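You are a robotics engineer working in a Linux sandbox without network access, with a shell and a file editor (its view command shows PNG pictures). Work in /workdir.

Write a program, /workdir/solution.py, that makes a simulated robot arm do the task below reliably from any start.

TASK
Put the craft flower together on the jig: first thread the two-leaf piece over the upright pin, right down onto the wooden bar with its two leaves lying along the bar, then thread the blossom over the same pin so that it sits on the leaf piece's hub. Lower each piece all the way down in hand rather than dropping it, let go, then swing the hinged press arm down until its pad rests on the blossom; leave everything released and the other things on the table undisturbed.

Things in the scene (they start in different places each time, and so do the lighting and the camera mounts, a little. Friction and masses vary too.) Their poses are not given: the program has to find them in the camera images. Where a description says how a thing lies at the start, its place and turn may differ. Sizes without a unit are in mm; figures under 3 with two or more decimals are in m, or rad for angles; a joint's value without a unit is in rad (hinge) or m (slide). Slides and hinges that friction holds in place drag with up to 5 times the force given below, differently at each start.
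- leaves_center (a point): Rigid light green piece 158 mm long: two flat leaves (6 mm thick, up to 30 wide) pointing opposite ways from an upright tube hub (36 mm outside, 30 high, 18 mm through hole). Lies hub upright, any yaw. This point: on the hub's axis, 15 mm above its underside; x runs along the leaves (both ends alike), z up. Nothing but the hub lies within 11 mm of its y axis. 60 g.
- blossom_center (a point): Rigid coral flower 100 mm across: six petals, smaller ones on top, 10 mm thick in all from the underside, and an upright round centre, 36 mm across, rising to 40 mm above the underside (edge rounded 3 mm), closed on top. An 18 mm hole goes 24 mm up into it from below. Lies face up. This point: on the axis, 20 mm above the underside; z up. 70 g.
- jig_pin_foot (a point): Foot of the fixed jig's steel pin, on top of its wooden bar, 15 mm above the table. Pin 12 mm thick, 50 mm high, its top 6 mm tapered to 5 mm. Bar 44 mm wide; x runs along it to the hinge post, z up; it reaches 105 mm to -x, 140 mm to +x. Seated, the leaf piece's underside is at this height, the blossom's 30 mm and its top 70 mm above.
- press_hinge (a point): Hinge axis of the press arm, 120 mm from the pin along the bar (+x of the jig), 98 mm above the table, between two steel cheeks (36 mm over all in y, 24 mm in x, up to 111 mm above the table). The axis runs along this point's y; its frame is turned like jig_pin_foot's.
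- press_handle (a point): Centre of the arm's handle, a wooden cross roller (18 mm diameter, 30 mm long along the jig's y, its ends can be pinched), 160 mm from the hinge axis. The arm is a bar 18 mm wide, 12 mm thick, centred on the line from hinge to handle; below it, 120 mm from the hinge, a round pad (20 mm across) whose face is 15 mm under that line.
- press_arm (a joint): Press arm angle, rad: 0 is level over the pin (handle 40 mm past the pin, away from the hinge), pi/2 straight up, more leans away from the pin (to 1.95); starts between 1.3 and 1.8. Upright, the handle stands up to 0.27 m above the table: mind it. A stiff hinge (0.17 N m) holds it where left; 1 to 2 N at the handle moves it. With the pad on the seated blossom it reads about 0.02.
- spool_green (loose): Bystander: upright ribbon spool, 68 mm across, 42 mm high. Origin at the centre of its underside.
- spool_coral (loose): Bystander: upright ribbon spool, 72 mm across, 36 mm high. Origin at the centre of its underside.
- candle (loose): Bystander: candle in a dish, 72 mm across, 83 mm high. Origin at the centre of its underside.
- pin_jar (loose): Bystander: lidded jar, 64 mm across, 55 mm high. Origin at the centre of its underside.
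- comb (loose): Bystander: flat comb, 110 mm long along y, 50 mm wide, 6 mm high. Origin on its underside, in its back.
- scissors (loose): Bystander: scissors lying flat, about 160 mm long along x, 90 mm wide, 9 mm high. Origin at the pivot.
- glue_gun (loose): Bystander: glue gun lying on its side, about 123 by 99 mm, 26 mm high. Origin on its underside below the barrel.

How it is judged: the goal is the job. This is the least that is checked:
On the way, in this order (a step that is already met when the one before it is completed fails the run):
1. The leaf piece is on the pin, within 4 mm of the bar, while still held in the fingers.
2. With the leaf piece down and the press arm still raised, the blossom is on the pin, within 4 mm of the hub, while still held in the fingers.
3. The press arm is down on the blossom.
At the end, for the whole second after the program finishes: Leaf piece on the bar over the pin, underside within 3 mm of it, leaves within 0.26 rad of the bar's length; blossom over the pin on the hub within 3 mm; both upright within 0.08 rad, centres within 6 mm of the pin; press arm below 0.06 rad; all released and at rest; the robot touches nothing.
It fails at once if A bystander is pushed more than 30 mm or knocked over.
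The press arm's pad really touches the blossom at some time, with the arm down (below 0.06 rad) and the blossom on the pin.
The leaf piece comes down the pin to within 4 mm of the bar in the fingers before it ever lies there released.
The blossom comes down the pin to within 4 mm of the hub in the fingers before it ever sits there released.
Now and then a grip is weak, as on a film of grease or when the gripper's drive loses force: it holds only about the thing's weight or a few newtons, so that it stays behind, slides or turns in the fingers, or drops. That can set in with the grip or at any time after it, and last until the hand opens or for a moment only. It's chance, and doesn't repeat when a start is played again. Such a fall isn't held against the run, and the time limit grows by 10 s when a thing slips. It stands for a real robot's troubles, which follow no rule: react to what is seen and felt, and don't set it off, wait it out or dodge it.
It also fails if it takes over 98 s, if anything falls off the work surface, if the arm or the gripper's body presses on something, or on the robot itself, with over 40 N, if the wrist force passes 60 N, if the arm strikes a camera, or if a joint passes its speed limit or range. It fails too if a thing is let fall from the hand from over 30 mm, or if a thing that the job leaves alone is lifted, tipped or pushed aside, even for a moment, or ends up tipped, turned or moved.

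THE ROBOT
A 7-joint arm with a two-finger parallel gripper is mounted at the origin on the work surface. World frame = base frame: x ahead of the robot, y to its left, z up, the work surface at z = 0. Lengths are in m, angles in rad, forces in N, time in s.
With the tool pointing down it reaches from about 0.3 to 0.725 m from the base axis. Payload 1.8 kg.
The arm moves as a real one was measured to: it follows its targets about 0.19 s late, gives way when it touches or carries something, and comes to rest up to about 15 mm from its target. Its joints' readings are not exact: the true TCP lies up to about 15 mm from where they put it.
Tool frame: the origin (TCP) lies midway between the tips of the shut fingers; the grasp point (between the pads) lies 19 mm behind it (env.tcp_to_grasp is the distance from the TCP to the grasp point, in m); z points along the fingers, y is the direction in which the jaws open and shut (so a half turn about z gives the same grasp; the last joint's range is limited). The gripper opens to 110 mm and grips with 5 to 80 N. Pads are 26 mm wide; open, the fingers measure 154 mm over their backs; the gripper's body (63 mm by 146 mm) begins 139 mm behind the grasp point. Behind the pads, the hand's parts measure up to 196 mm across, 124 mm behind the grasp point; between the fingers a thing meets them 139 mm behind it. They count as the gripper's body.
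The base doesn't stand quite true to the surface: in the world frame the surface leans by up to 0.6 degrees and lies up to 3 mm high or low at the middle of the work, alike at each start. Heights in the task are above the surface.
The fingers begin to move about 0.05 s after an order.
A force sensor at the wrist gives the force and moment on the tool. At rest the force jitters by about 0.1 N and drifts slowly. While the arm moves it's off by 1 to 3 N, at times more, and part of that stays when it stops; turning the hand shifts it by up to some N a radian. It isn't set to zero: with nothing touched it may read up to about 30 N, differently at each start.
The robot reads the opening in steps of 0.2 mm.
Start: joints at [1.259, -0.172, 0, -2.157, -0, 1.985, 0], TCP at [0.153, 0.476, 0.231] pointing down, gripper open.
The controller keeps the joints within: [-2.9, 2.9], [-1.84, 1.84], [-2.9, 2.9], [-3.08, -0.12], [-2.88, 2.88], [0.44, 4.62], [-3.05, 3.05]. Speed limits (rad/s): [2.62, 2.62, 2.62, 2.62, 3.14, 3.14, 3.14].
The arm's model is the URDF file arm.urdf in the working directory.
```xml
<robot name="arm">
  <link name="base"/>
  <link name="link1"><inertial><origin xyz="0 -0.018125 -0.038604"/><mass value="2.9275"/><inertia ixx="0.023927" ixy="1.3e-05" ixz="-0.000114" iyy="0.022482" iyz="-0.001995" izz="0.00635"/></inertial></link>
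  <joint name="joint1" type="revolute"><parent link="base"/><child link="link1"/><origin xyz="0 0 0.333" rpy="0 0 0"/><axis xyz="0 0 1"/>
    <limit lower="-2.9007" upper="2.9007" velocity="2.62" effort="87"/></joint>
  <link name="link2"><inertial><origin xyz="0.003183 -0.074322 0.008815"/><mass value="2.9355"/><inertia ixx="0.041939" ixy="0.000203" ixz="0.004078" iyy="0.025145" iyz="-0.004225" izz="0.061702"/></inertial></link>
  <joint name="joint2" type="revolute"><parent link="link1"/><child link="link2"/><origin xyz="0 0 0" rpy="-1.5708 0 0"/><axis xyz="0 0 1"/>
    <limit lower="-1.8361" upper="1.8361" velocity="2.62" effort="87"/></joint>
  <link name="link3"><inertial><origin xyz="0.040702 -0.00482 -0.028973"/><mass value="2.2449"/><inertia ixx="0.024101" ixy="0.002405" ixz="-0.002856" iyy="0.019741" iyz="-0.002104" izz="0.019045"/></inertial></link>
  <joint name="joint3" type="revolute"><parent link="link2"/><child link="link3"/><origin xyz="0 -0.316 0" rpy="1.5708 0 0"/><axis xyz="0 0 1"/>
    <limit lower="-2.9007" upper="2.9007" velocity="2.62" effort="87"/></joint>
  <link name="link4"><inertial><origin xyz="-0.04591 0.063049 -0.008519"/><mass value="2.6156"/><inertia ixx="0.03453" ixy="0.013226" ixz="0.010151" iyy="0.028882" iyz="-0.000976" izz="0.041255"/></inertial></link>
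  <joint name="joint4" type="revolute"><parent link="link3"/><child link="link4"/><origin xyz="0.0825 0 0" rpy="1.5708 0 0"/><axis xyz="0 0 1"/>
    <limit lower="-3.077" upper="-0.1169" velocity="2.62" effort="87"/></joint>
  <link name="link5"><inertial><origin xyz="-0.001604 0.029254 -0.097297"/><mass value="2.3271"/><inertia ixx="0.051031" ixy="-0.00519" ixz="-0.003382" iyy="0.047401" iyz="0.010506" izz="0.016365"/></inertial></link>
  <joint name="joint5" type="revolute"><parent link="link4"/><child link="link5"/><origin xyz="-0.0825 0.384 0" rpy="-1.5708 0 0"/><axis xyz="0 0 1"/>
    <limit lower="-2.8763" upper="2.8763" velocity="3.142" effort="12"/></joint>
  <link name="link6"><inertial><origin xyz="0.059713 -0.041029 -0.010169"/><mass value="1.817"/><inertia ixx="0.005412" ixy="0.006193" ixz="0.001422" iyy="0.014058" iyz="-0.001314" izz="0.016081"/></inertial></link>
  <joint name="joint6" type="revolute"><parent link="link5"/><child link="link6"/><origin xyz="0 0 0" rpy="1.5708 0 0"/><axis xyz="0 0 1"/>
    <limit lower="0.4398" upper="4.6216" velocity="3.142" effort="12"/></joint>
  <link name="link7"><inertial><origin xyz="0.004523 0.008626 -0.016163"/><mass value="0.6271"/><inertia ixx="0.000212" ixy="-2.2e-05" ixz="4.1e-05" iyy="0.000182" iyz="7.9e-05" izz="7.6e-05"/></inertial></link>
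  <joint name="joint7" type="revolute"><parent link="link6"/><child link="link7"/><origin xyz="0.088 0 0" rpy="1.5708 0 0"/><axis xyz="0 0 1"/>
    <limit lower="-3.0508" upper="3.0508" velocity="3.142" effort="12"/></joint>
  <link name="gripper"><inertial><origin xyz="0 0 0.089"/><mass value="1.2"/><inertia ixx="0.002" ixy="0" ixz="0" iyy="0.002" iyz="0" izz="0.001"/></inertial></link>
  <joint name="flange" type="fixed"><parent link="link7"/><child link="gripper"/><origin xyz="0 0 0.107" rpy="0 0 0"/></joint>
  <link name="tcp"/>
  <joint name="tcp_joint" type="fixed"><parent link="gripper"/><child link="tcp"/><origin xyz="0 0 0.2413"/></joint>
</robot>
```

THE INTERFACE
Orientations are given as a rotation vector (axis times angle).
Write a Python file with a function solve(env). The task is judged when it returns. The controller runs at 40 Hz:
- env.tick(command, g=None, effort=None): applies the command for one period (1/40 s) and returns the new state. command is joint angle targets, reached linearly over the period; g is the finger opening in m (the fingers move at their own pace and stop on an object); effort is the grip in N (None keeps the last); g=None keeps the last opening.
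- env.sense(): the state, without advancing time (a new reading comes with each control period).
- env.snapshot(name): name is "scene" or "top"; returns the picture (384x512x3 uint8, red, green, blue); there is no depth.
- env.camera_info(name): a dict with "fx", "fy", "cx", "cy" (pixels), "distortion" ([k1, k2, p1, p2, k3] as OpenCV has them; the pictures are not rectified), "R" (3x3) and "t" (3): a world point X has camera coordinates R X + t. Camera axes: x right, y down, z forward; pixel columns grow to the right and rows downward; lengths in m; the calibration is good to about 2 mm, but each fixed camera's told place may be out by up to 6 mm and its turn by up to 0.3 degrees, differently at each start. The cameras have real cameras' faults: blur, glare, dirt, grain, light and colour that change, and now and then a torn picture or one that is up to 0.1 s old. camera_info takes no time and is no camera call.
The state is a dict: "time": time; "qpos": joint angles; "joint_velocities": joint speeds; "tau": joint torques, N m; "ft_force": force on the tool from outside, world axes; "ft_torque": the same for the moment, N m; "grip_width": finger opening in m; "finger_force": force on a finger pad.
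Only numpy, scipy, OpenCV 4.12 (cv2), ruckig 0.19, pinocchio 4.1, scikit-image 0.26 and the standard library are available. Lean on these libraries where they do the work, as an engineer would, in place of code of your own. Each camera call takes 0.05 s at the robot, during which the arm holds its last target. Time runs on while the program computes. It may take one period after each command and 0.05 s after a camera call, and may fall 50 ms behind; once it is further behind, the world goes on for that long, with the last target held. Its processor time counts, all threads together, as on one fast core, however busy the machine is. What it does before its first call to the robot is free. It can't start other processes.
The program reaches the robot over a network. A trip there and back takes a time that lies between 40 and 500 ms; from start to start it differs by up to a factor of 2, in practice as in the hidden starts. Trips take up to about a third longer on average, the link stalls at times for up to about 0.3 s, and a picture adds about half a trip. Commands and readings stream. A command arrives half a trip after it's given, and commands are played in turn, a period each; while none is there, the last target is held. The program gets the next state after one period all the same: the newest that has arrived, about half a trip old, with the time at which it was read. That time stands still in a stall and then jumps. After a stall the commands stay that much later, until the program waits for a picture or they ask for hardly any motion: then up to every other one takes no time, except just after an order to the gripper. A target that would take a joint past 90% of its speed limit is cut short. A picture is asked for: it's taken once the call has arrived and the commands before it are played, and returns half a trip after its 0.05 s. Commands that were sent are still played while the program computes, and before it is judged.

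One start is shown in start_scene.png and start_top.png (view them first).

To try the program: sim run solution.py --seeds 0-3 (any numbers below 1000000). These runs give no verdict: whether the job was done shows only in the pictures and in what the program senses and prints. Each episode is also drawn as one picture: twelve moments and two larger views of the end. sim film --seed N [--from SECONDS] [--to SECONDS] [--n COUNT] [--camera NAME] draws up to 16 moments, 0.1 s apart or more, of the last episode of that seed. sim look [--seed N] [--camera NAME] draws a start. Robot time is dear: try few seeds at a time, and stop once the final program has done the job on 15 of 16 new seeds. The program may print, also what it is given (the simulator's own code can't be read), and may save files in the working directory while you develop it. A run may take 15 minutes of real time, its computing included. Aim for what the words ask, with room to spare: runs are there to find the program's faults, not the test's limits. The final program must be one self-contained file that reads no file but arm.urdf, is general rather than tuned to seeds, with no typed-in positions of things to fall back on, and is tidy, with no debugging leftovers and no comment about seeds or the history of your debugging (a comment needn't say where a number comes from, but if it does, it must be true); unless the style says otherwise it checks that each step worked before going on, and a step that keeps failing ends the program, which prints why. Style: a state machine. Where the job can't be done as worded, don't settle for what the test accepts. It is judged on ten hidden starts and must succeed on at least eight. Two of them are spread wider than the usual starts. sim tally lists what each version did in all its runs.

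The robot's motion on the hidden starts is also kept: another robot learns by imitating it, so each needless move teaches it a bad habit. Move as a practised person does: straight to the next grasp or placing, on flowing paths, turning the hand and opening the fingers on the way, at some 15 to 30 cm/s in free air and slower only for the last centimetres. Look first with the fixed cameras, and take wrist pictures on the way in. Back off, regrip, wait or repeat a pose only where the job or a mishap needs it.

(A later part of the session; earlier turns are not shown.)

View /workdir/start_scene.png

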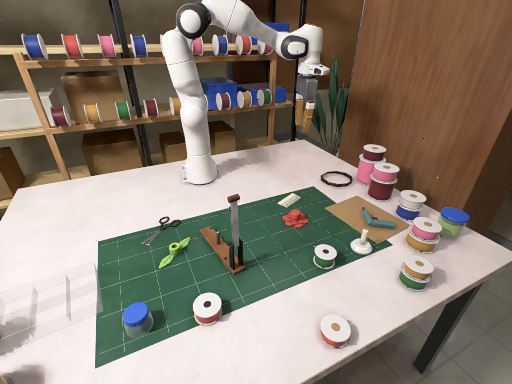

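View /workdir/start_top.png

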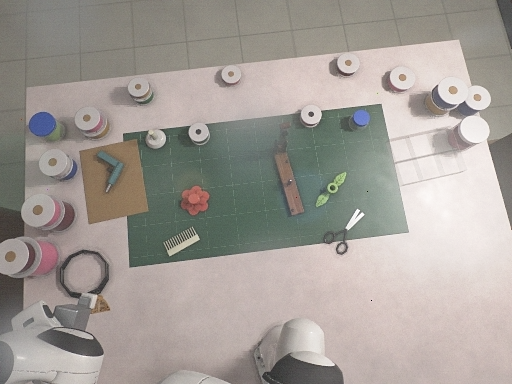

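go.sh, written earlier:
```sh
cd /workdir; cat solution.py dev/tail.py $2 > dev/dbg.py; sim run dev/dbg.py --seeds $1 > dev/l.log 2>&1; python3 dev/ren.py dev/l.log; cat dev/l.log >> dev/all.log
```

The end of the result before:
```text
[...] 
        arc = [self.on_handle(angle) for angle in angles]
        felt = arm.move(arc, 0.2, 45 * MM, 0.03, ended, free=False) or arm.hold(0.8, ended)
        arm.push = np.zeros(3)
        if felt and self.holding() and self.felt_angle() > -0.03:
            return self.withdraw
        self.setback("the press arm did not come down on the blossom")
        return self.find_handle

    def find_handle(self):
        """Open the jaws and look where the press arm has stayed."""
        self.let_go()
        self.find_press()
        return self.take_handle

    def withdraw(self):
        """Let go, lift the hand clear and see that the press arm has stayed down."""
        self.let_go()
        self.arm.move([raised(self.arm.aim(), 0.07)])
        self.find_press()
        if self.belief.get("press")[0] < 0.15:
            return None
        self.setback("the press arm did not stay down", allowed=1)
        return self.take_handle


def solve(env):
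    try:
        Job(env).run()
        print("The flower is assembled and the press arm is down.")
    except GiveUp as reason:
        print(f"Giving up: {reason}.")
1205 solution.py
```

```bash
cd /workdir; PYTHONPATH=dev python3 - <<'E'
from ed import *
between('    def withdraw(','def solve','''    def withdraw(self):
        """Let go and lift the hand clear."""
        self.let_go()
        self.arm.move([raised(self.arm.aim(), 0.07)])
        return None


''')
rep('''            return self.withdraw
''','''            self.report(f"the pad rests on the blossom, the press arm at {self.felt_angle():.2f} rad")
            return self.withdraw
''','''        self.lay_on_seat()
        self.let_go()
        self.seated''','''        self.report(f"{self.piece} seated in hand, {self.carried_height() / MM:.0f} mm above the table")
        self.lay_on_seat()
        self.let_go()
        self.seated''','arm.width < size + 5 * MM and','arm.width < size + 2 * MM and',
'def hold(self, seconds, until=None, free=False):','def hold(self, seconds, until):','''            self._step(frame, free)
            if until and until():
                return True''','''            self._step(frame, free=False)
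            if until():
                return True''',
'''            arm.hold(0.8, stopped)
''','''            arm.hold(0.8, stopped)
        return arm.upward_force() - rest > 2
''','''pushed up in the fingers at the height `floor`."""''','''pushed up in the fingers at the height `floor`.

        Returns whether it is felt to rest on something.
        """''','        self.lower([pose(self.probe())','        resting = self.lower([pose(self.probe())',
'if abs(self.carried_height() - seat) < 3 * MM:','if resting and abs(self.carried_height() - seat) < 3 * MM:',
'self.carried_height() < seat + 5 * MM:','self.carried_height() < seat + (5 if resting else 2) * MM:',
'''allowed=8)
''','''allowed=8)
        if seen and not resting and self.carried_height() < seat + 6 * MM:
            return self.thread
''','return found[:, 0].all() and found[0, 1]','return found[:, 0].all() and (found[:, 1].any() if self.setbacks else found[0, 1])',
'''    def find_jig(self, pictures):
''','''    def find_jig(self, pictures):
        """Find the bar, whose hinge end is taken to be the one further ahead, and then the press arm."""
''','''    def forget(self):
''','''    def forget(self):
        """Go back to what is known before any picture."""
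''')
E
sed -n 1,150p solution.py; awk 'length>120' solution.py; grep -c . solution.py; sim run solution.py --seeds 100-103
```

```text
"""Assemble the craft flower: leaf piece and blossom over the jig's pin, then the press arm down.

Seeing:   simple solid models of the things and of the fingers are fitted to the pictures.
Knowing:  one Kalman filter joins all sightings and touches, and with them the
          errors of both cameras and of the joint readings.
Moving:   smooth Cartesian paths, with the soft arm's lag and friction fed forward.
Deciding: a state machine (class Job) that checks each step and retries a few times.
"""
import itertools
from collections import Counter, deque, namedtuple

import cv2
import numpy as np
import pinocchio as pin
import ruckig
from scipy import sparse
from scipy.interpolate import BSpline
from scipy.ndimage import gaussian_filter1d
from scipy.optimize import approx_fprime

cv2.setNumThreads(1)

MM = 1e-3
DT = 1 / 40
UP = np.array([0.0, 0.0, 1.0])

# Sizes from the task; heights are above the table.
BAR_TOP = 15 * MM
PIN_TOP = 65 * MM
HUB_WIDTH = 36 * MM
HUB_HEIGHT = 30 * MM
HINGE = np.array([120.0, 0.0, 98.0]) * MM
HANDLE_RADIUS = 160 * MM
HANDLE_LENGTH = 30 * MM


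def pose(position, yaw=0.0):
    return pin.SE3(pin.exp3(UP * yaw), np.array(position, float))


def frame_from(values):
    """The frame for x, y, z, roll, pitch, yaw."""
    return pin.SE3(pin.rpy.rpyToMatrix(*values[3:]), np.array(values[:3], float))


def values_of(frame):
    return np.r_[frame.translation, pin.rpy.matrixToRpy(frame.rotation)]


def raised(frame, height):
    return pose(UP * height) * frame


def tilt_of(frame):
    return np.arccos(min(frame.rotation[2, 2], 1.0))


def yaw_of(frame):
    return np.arctan2(frame.rotation[1, 0], frame.rotation[0, 0])


def wrap(angle, period=2 * np.pi):
    return (angle + period / 2) % period - period / 2


UPRIGHT = pose([0, 0, 0])

# How a toppled piece lies; the hand's frame on it, and its thickness there, for standing it up again;
# and how it is set down. The blossom is set on its rim, from where it tips onto its underside.
Toppled = namedtuple("Toppled", "lying hold thickness set_down")
TOPPLED = {
    "leaves": Toppled(frame_from([0, 0, 18 * MM, np.pi / 2, 0, 0]),
                      frame_from([0, -4 * MM, 19 * MM, 0, np.pi / 4, np.pi / 2]), HUB_WIDTH, UPRIGHT),
    "blossom": Toppled(frame_from([0, 0, 38 * MM, 2.27, 0, 0]),
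                       frame_from([0, 26 * MM, 5 * MM, -np.pi / 2, 0, 0]), 10 * MM,
                       frame_from([0, 0, 28 * MM, 0.66, 0, 0])),
}


def press_frame(angle):
    """The press arm in the jig's frame: origin in the handle, x towards the hinge."""
    return frame_from([*HINGE, 0, angle, 0]) * pose([-HANDLE_RADIUS, 0, 0])


# ---------------------------------------------------------------- solid models

Prism = namedtuple("Prism", "base top material layer")


def prism(outline, low, high, material, layer, axes="xyz"):
    """A convex outline (mm) in the first two axes, drawn out along the third."""
    order = [axes.index(a) for a in "xyz"]
    base, top = (np.c_[outline, np.full(len(outline), h)][:, order] * MM for h in (low, high))
    return Prism(base, top, material, layer)


def oval(x, y, along, across=None, turn=0.0, corners=12):
    angles = (np.arange(corners) + 0.5) * 2 * np.pi / corners
    outline = 1.02 * np.c_[along * np.cos(angles), (across or along) * np.sin(angles)] + (x, y)
    return outline @ pin.exp3(UP * turn)[:2, :2].T


def oblong(x0, x1, y0, y1):
    return np.array([(x0, y0), (x1, y0), (x1, y1), (x0, y1)], float)


class Model:
    """A rigid set of prisms as flat faces. They are painted by layer, then from far to near."""

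    def __init__(self, prisms):
        self.points = np.vstack([np.vstack([p.base, p.top]) for p in prisms])
        self.reach = np.linalg.norm(self.points[:, :2], axis=1).max()
        rows, first = [], 0
        for part in prisms:
            n = len(part.base)
            ring = first + np.arange(n)
            centre = self.points[first:first + 2 * n].mean(0)
            for face in [ring, ring + n, *np.c_[ring, np.roll(ring, 1), np.roll(ring, 1) + n, ring + n]]:
                corners = self.points[face]
                normal = np.cross(corners, np.roll(corners, 1, 0)).sum(0)
                normal *= np.sign(normal @ (corners[0] - centre)) / np.linalg.norm(normal)
                rows.append((face, part.material, part.layer, normal, normal @ corners[0], centre))
            first += 2 * n
        self.faces, self.materials, self.layers, *planes = zip(*rows)
        self.normals, self.offsets, self.centres = map(np.array, planes)


def leaves_model(layer):
    edge = np.array([(20, 8), (32, 13), (44, 15), (56, 13), (68, 8.5), (79, 1)])
    leaf = np.vstack([edge, edge[::-1] * (1, -1)])
    return Model([prism(leaf, 0, 6, "leaves", layer), prism(-leaf, 0, 6, "leaves", layer),
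                  prism(oval(0, 0, 18), 0, 30, "leaves", layer + 1),
                  prism(oval(0, 0, 9), 29.9, 30, "hole", layer + 1)])


def blossom_model():
    turns = np.arange(6) * np.pi / 3
    return Model([prism(oval(33, 0, 17, 17, t, 10), 0, 5, "blossom", 4) for t in turns]
                 + [prism(oval(26, 0, 14, 11.5, t + np.pi / 6, 8), 5, 9, "blossom", 5) for t in turns]
                 + [prism(oval(0, 0, 18), 10, 39, "blossom", 6)])


def finger_model(side):
    outline = np.array([(0, 2), (2, 2), (19.5, 38), (32.5, 73), (40, 115), (0, 115)]) * (side, 1)
    return Model([prism(outline, -12.7, 12.7, "finger", 6, "yzx")])


PIECES = {"leaves": leaves_model(5), "blossom": blossom_model()}
SEATED = {"leaves": leaves_model(2), "blossom": PIECES["blossom"]}
FINGERS = {side: finger_model(side) for side in (-1, 1)}
1013
seed 100: ran (23.62 s, 0.71 s of it while the program computed)
  peaks (forces smoothed over 0.04 s; joint_speed as a share of its limit): {'wrist_N': 12.86, 'joint_speed': 0.32}
  printed:
    8.6 s: leaves seated in hand, 15 mm above the table
    15.7 s: blossom seated in hand, 45 mm above the table
    20.8 s: the pad rests on the blossom, the press arm at -0.00 rad
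    The flower is assembled and the press arm is down.
seed 101: ran (26.42 s, 0.52 s of it while the program computed)
  peaks (forces smoothed over 0.04 s; joint_speed as a share of its limit): {'wrist_N': 15.22, 'joint_speed': 0.42}
  printed:
    10.4 s: leaves seated in hand, 15 mm above the table
    19.0 s: blossom seated in hand, 45 mm above the table
    23.6 s: the pad rests on the blossom, the press arm at -0.01 rad
    The flower is assembled and the press arm is down.
seed 102: ran (25.21 s, 0.76 s of it while the program computed)
  peaks (forces smoothed over 0.04 s; joint_speed as a share of its limit): {'wrist_N': 14.81, 'joint_speed': 0.44}
  printed:
    10.0 s: leaves seated in hand, 15 mm above the table
    17.0 s: blossom seated in hand, 45 mm above the table
    22.2 s: the pad rests on the blossom, the press arm at -0.00 rad
    The flower is assembled and the press arm is down.
seed 103: ran (24.15 s, 0.68 s of it while the program computed)
  peaks (forces smoothed over 0.04 s; joint_speed as a share of its limit): {'wrist_N': 17.72, 'joint_speed': 0.33}
  printed:
    9.3 s: leaves seated in hand, 15 mm above the table
    15.5 s: blossom seated in hand, 45 mm above the table
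    21.1 s: the pad rests on the blossom, the press arm at 0.00 rad
    The flower is assembled and the press arm is down.
seed 100 drawn, picture: /workdir/pics/film_72_100.png
seed 101 drawn, picture: /workdir/pics/film_72_101.png
seed 102 drawn, picture: /workdir/pics/film_72_102.png
seed 103 drawn, picture: /workdir/pics/film_72_103.png
4 run
```

```bash
cd /workdir; md5sum solution.py; sim run solution.py --seeds 104-109 | sed 's/(forces.*limit)//' | grep -v printed
```

View /workdir/pics/film_72_101.png

```text
561bc73c5f35a2fbf333009ff3ad643d  solution.py
seed 104: ran (23.42 s, 0.68 s of it while the program computed)
  peaks : {'wrist_N': 14.11, 'joint_speed': 0.35}
    8.5 s: leaves seated in hand, 15 mm above the table
    15.3 s: blossom seated in hand, 45 mm above the table
    20.5 s: the pad rests on the blossom, the press arm at 0.00 rad
    The flower is assembled and the press arm is down.
seed 105: ran (25.99 s, 0.77 s of it while the program computed)
  peaks : {'wrist_N': 17.35, 'joint_speed': 0.36}
    0.3 s: the jig and the two pieces were not all found; trying again
    10.7 s: leaves seated in hand, 15 mm above the table
    18.0 s: blossom seated in hand, 45 mm above the table
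    22.9 s: the pad rests on the blossom, the press arm at -0.00 rad
    The flower is assembled and the press arm is down.
seed 106: ran (23.67 s, 0.71 s of it while the program computed)
  peaks : {'wrist_N': 18.65, 'joint_speed': 0.35}
    8.8 s: leaves seated in hand, 15 mm above the table
    15.7 s: blossom seated in hand, 45 mm above the table
    20.7 s: the pad rests on the blossom, the press arm at -0.01 rad
    The flower is assembled and the press arm is down.
seed 107: ran (25.17 s, 0.82 s of it while the program computed)
  peaks : {'wrist_N': 13.78, 'joint_speed': 0.37}
    10.4 s: leaves seated in hand, 15 mm above the table
    17.5 s: blossom seated in hand, 45 mm above the table
    22.3 s: the pad rests on the blossom, the press arm at -0.00 rad
    The flower is assembled and the press arm is down.
seed 108: ran (25.74 s, 0.82 s of it while the program computed)
  peaks : {'wrist_N': 12.62, 'joint_speed': 0.47}
    10.4 s: leaves seated in hand, 15 mm above the table
    18.1 s: blossom seated in hand, 45 mm above the table
    22.9 s: the pad rests on the blossom, the press arm at 0.00 rad
    The flower is assembled and the press arm is down.
seed 109: ran (41.13 s, 1.34 s of it while the program computed)
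  peaks : {'wrist_N': 14.19, 'joint_speed': 0.34}
    10.1 s: the leaves did not go down the pin; trying again
    14.1 s: the leaves did not go down the pin; trying again
    17.7 s: the leaves did not go down the pin; trying again
    21.5 s: the leaves did not go down the pin; trying again
    25.0 s: the leaves did not go down the pin; trying again
    28.6 s: the leaves did not go down the pin; trying again
    32.5 s: the leaves did not go down the pin; trying again
    36.1 s: the leaves did not go down the pin; trying again
    Giving up: the leaves did not go down the pin, 9 times.
seed 104 drawn, picture: /workdir/pics/film_78_104.png
seed 105 drawn, picture: /workdir/pics/film_78_105.png
seed 106 drawn, picture: /workdir/pics/film_78_106.png
seed 107 drawn, picture: /workdir/pics/film_78_107.png
seed 108 drawn, picture: /workdir/pics/film_78_108.png
seed 109 drawn, picture: /workdir/pics/film_78_109.png
6 run
```

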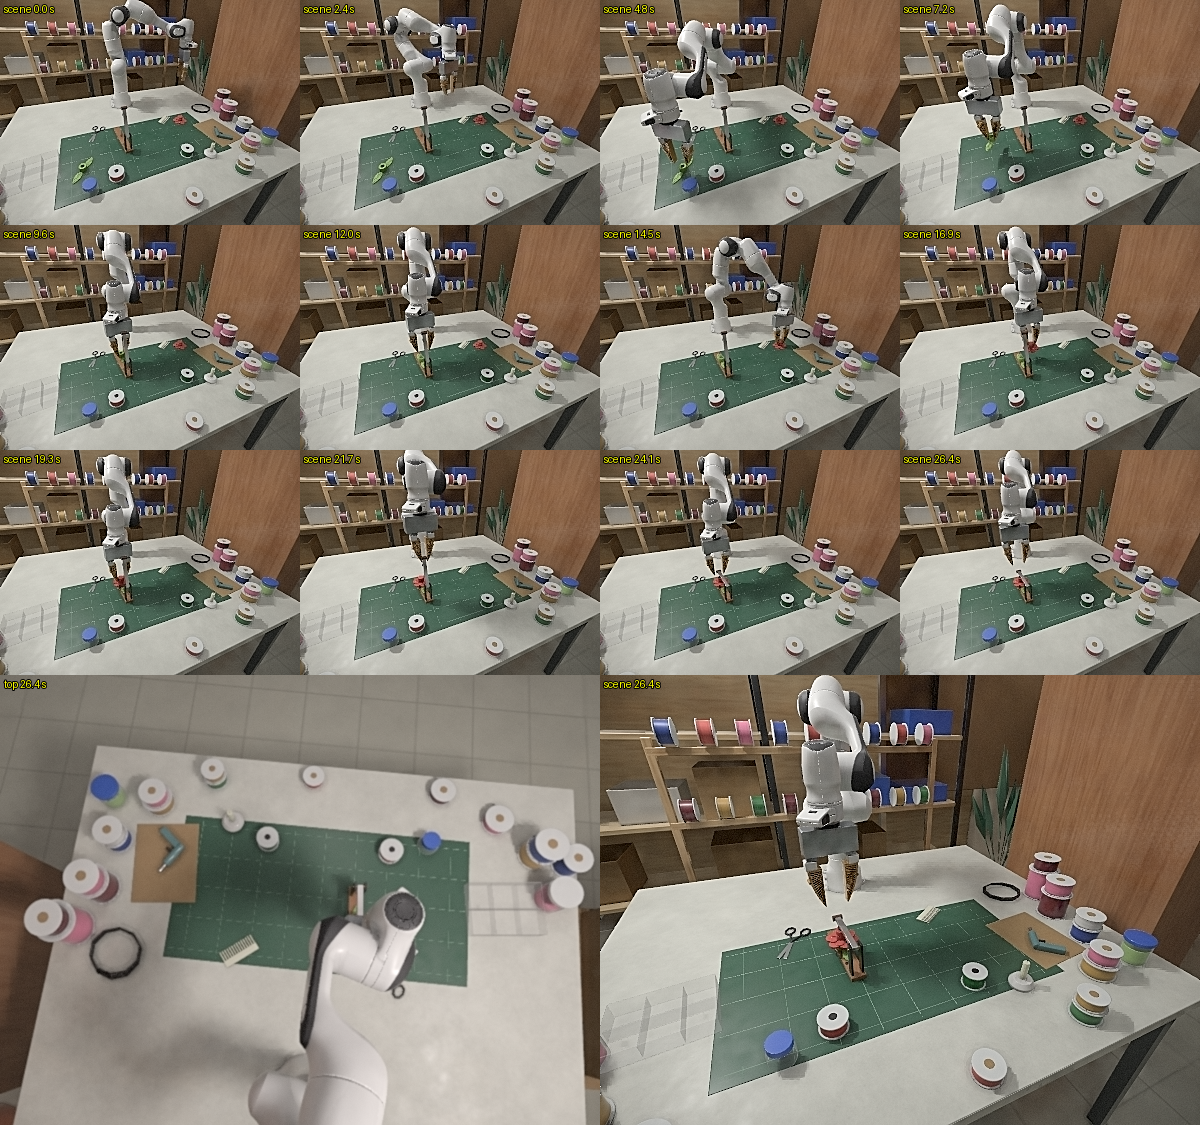

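```bash
cd /workdir; sim film --seed 109 --from 4.5 --to 14 --n 12 --camera scene; sed 's/^def solve(env):/def solve(env):\n    Job.reach=lambda s:None/' solution.py > /tmp/s.py; cat /tmp/s.py dev/tail.py > dev/dbg2.py; sim run dev/dbg2.py --seeds 105 > dev/l.log; python3 dev/ren.py dev/l.log; cat dev/l.log;  bash dev/go.sh 109; head -60 dev/l.log
```

View /workdir/pics/film_78_109.png

```text
picture: /workdir/pics/part_0_109.png
seed 105: ran (2.89 s, 0.88 s of it while the program computed)
  peaks (forces smoothed over 0.04 s; joint_speed as a share of its limit): {'wrist_N': 0.04, 'joint_speed': 0.0}
  printed:
    0.0 survey w=110.5 ff=0
        see top wood [-0.43  0.48 -0.02] sd [0.21 0.22 0.02] c=0.23 m=0.2
        see scene wood [-4.11 -1.84  0.01] sd [0.21 0.21 0.02] c=0.27 m=2.6
        scan 1.4000000000000001
        see top wood [-0.31 -0.25 -0.  ] sd [0.21 0.22 0.02] c=0.23 m=0.6
        see top handle NONE c=0.00
        see scene wood [-0.5  -0.27  0.01] sd [0.21 0.21 0.02] c=0.27 m=0.9
        see scene handle [ 0.19 -0.54] sd [0.22 0.24] c=0.10 m=0.7
    0.3 s: the jig and the two pieces were not all found; trying again
    0.3 survey w=110.5 ff=0
        see top wood [-0.43  0.47 -0.02] sd [0.21 0.22 0.02] c=0.23 m=0.2
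        see scene wood [-4.13 -1.86  0.01] sd [0.21 0.21 0.02] c=0.27 m=2.7
        scan 1.4000000000000001
        see top wood [-0.3  -0.25 -0.  ] sd [0.21 0.22 0.02] c=0.23 m=0.6
        see top handle NONE c=0.00
        see scene wood [-0.5  -0.31  0.01] sd [0.21 0.21 0.02] c=0.27 m=1.0
        see scene handle [ 0.13 -0.55] sd [0.21 0.24] c=0.11 m=0.7
        see top leaves [1.44 1.33 0.06] sd [0.22 0.21 0.02] c=0.13 m=0.4
        see scene leaves [-0.2  -0.19 -0.  ] sd [0.21 0.22 0.02] c=0.28 m=0.5
        see top blossom [2.08 1.4  0.2 ] sd [0.21 0.21 0.02] c=0.17 m=1.1
        see scene blossom [ 0.06 -1.    0.01] sd [0.21 0.21 0.02] c=0.49 m=2.5
    1.0 <lambda> w=110.5 ff=0
    end 1.0 joints [ 5.1 -1.9  3.2 -5.8  9.5  0.6  0.7] table [ 1.44 -6.38 -3.35] jig [0.43 0.01 0.01] [1.43]
    TAG 1799219810325771353
    The flower is assembled and the press arm is down.
1 run
seed 109: ran (24.57 s, 0.85 s of it while the program computed)
  peaks (forces smoothed over 0.04 s; joint_speed as a share of its limit): {'wrist_N': 19.17, 'joint_speed': 0.34}
  printed:
    0.0 survey w=110.5 ff=0
        see top wood [-0.24 -0.1   0.02] sd [0.2  0.23 0.02] c=0.23 m=0.2
        see scene wood [ 3.75 -0.67  0.01] sd [0.21 0.21 0.02] c=0.23 m=2.1
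        scan 1.4500000000000002
        see top wood [ 0.28 -0.11  0.  ] sd [0.2  0.23 0.02] c=0.23 m=0.5
        see top handle [0.4  1.19] sd [0.26 0.26] c=0.16 m=0.4
        see scene wood [ 0.52 -0.08  0.01] sd [0.21 0.21 0.02] c=0.25 m=0.9
        see scene handle [ 1.48 -0.24] sd [0.22 0.24] c=0.09 m=1.9
        see top leaves [-2.02 -0.58  0.01] sd [0.23 0.21 0.02] c=0.13 m=0.3
        see scene leaves [ 0.63  0.22 -0.  ] sd [0.22 0.21 0.02] c=0.24 m=1.6
        see top blossom [-2.03 -1.68 -0.1 ] sd [0.21 0.21 0.02] c=0.40 m=0.6
        see scene blossom [ 0.78 -0.59 -0.01] sd [0.21 0.21 0.02] c=0.47 m=1.6
    0.4 reach w=110.5 ff=0
        see scene finger [-0.4  -0.24] sd [0.21 0.4 ] c=0.24 m=0.6
        see scene leaves [ 0.32  0.06 -0.  ] sd [0.23 0.21 0.02] c=0.23 m=1.1
    3.9 grip w=63.9 ff=0
    4.4 carry w=32.1 ff=40 held [ 0.8   0.    5.47 -0.   -0.    0.  ] frompin [ 17.61 193.47  -0.06]
    6.8 line_up w=32.1 ff=40 held [ 0.8   0.    5.47 -0.   -0.    0.  ] frompin [-1.3   3.65 84.07]
        see scene finger [-0.01 -0.13] sd [0.21 0.39] c=0.14 m=0.3
        see scene leaves [0.43 0.43 0.01 0.  ] sd [0.42 0.34 0.04 0.04] c=0.36 m=1.1
    7.3 thread w=32.1 ff=40 held [ 1.42  0.08  5.09 -0.    0.    0.01] frompin [ 1.01  0.23 75.46]
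    9.3 release w=32.1 ff=40 held [ 1.27  0.05  5.21 -0.    0.    0.01] frompin [ 1.    1.19 14.93]
    9.3 s: leaves seated in hand, 15 mm above the table
    9.8 reach w=50.8 ff=0
    11.9 grip w=63.9 ff=0
    12.7 carry w=32.8 ff=40 held [-0.4  -0.   -2.42 -0.    0.    0.26] frompin [  76.05 -238.04    0.06]
    14.5 line_up w=32.8 ff=40 held [-0.4  -0.   -2.42 -0.    0.    0.26] frompin [  0.68 -15.27  88.94]
        see scene finger [ 0.01 -0.16] sd [0.21 0.4 ] c=0.14 m=0.4
        see scene blossom [ 0.23 -0.05 -0.05  0.  ] sd [0.26 0.23 0.03 0.03] c=0.46 m=1.9
    15.1 thread w=32.8 ff=40 held [-0.33  0.13 -2.47 -0.   -0.01  0.27] frompin [-1.    1.34 75.42]
    16.5 release w=32.8 ff=40 held [-0.5   0.1  -2.59 -0.   -0.01  0.27] frompin [ 0.72  1.61 45.06]
    16.5 s: blossom seated in hand, 45 mm above the table
    17.0 take_handle w=59.7 ff=0
    19.0 swing w=27.7 ff=25
        felt 1.436 [1.43]
    21.6 s: the pad rests on the blossom, the press arm at -0.00 rad
    21.6 withdraw w=27.7 ff=25
        felt -0.004 [1.43]
    end 23.0 joints [ 5.03 -2.24  2.98 -5.84  9.88  0.45  0.67] table [ 1.2  -6.87 -2.78] jig [ 0.44 -0.03 -0.11] [1.43]
    TAG 1799219847303520551
    The flower is assembled and the press arm is down.
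seed 109 drawn, picture: /workdir/pics/film_80_109.png
1 run
```

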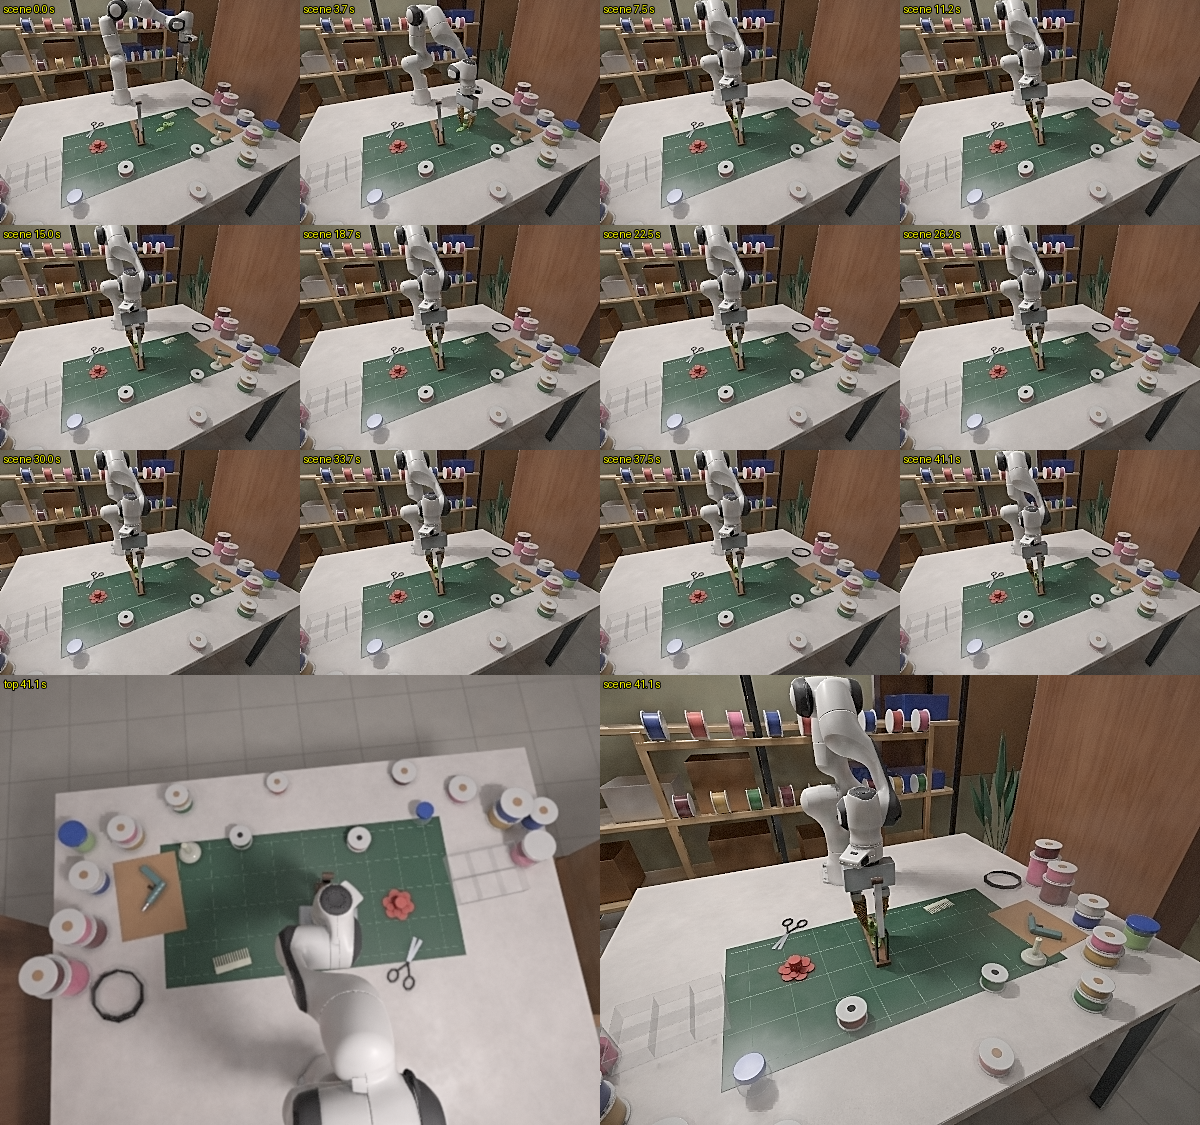

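```bash
cd /workdir; python3 -c "
import cv2,numpy as np
a=cv2.imread('pics/part_0_109.png'); print(a.shape); H,W=a.shape[:2]
nc=4 if abs(W/4*.75*3-H)<20 else 3; w=W//nc; h=int(w*.75); o=[]
for i in range(12):
    t=a[i//nc*h:(i//nc+1)*h,i%nc*w:(i%nc+1)*w]; o.append(cv2.resize(t[int(.38*h):int(.68*h),int(.38*w):int(.605*w)],(450,450),interpolation=cv2.INTER_CUBIC))
o[-1]=cv2.resize(cv2.imread('pics/film_78_109.png')[880:975,825:920],(450,450),interpolation=cv2.INTER_CUBIC)
cv2.imwrite('dev/z.png',np.vstack([np.hstack(o[i:i+4]) for i in (0,4,8)]))"
```

View /workdir/dev/z.png

View /workdir/data/f_s105.png

```text
(675, 1200, 3)
```

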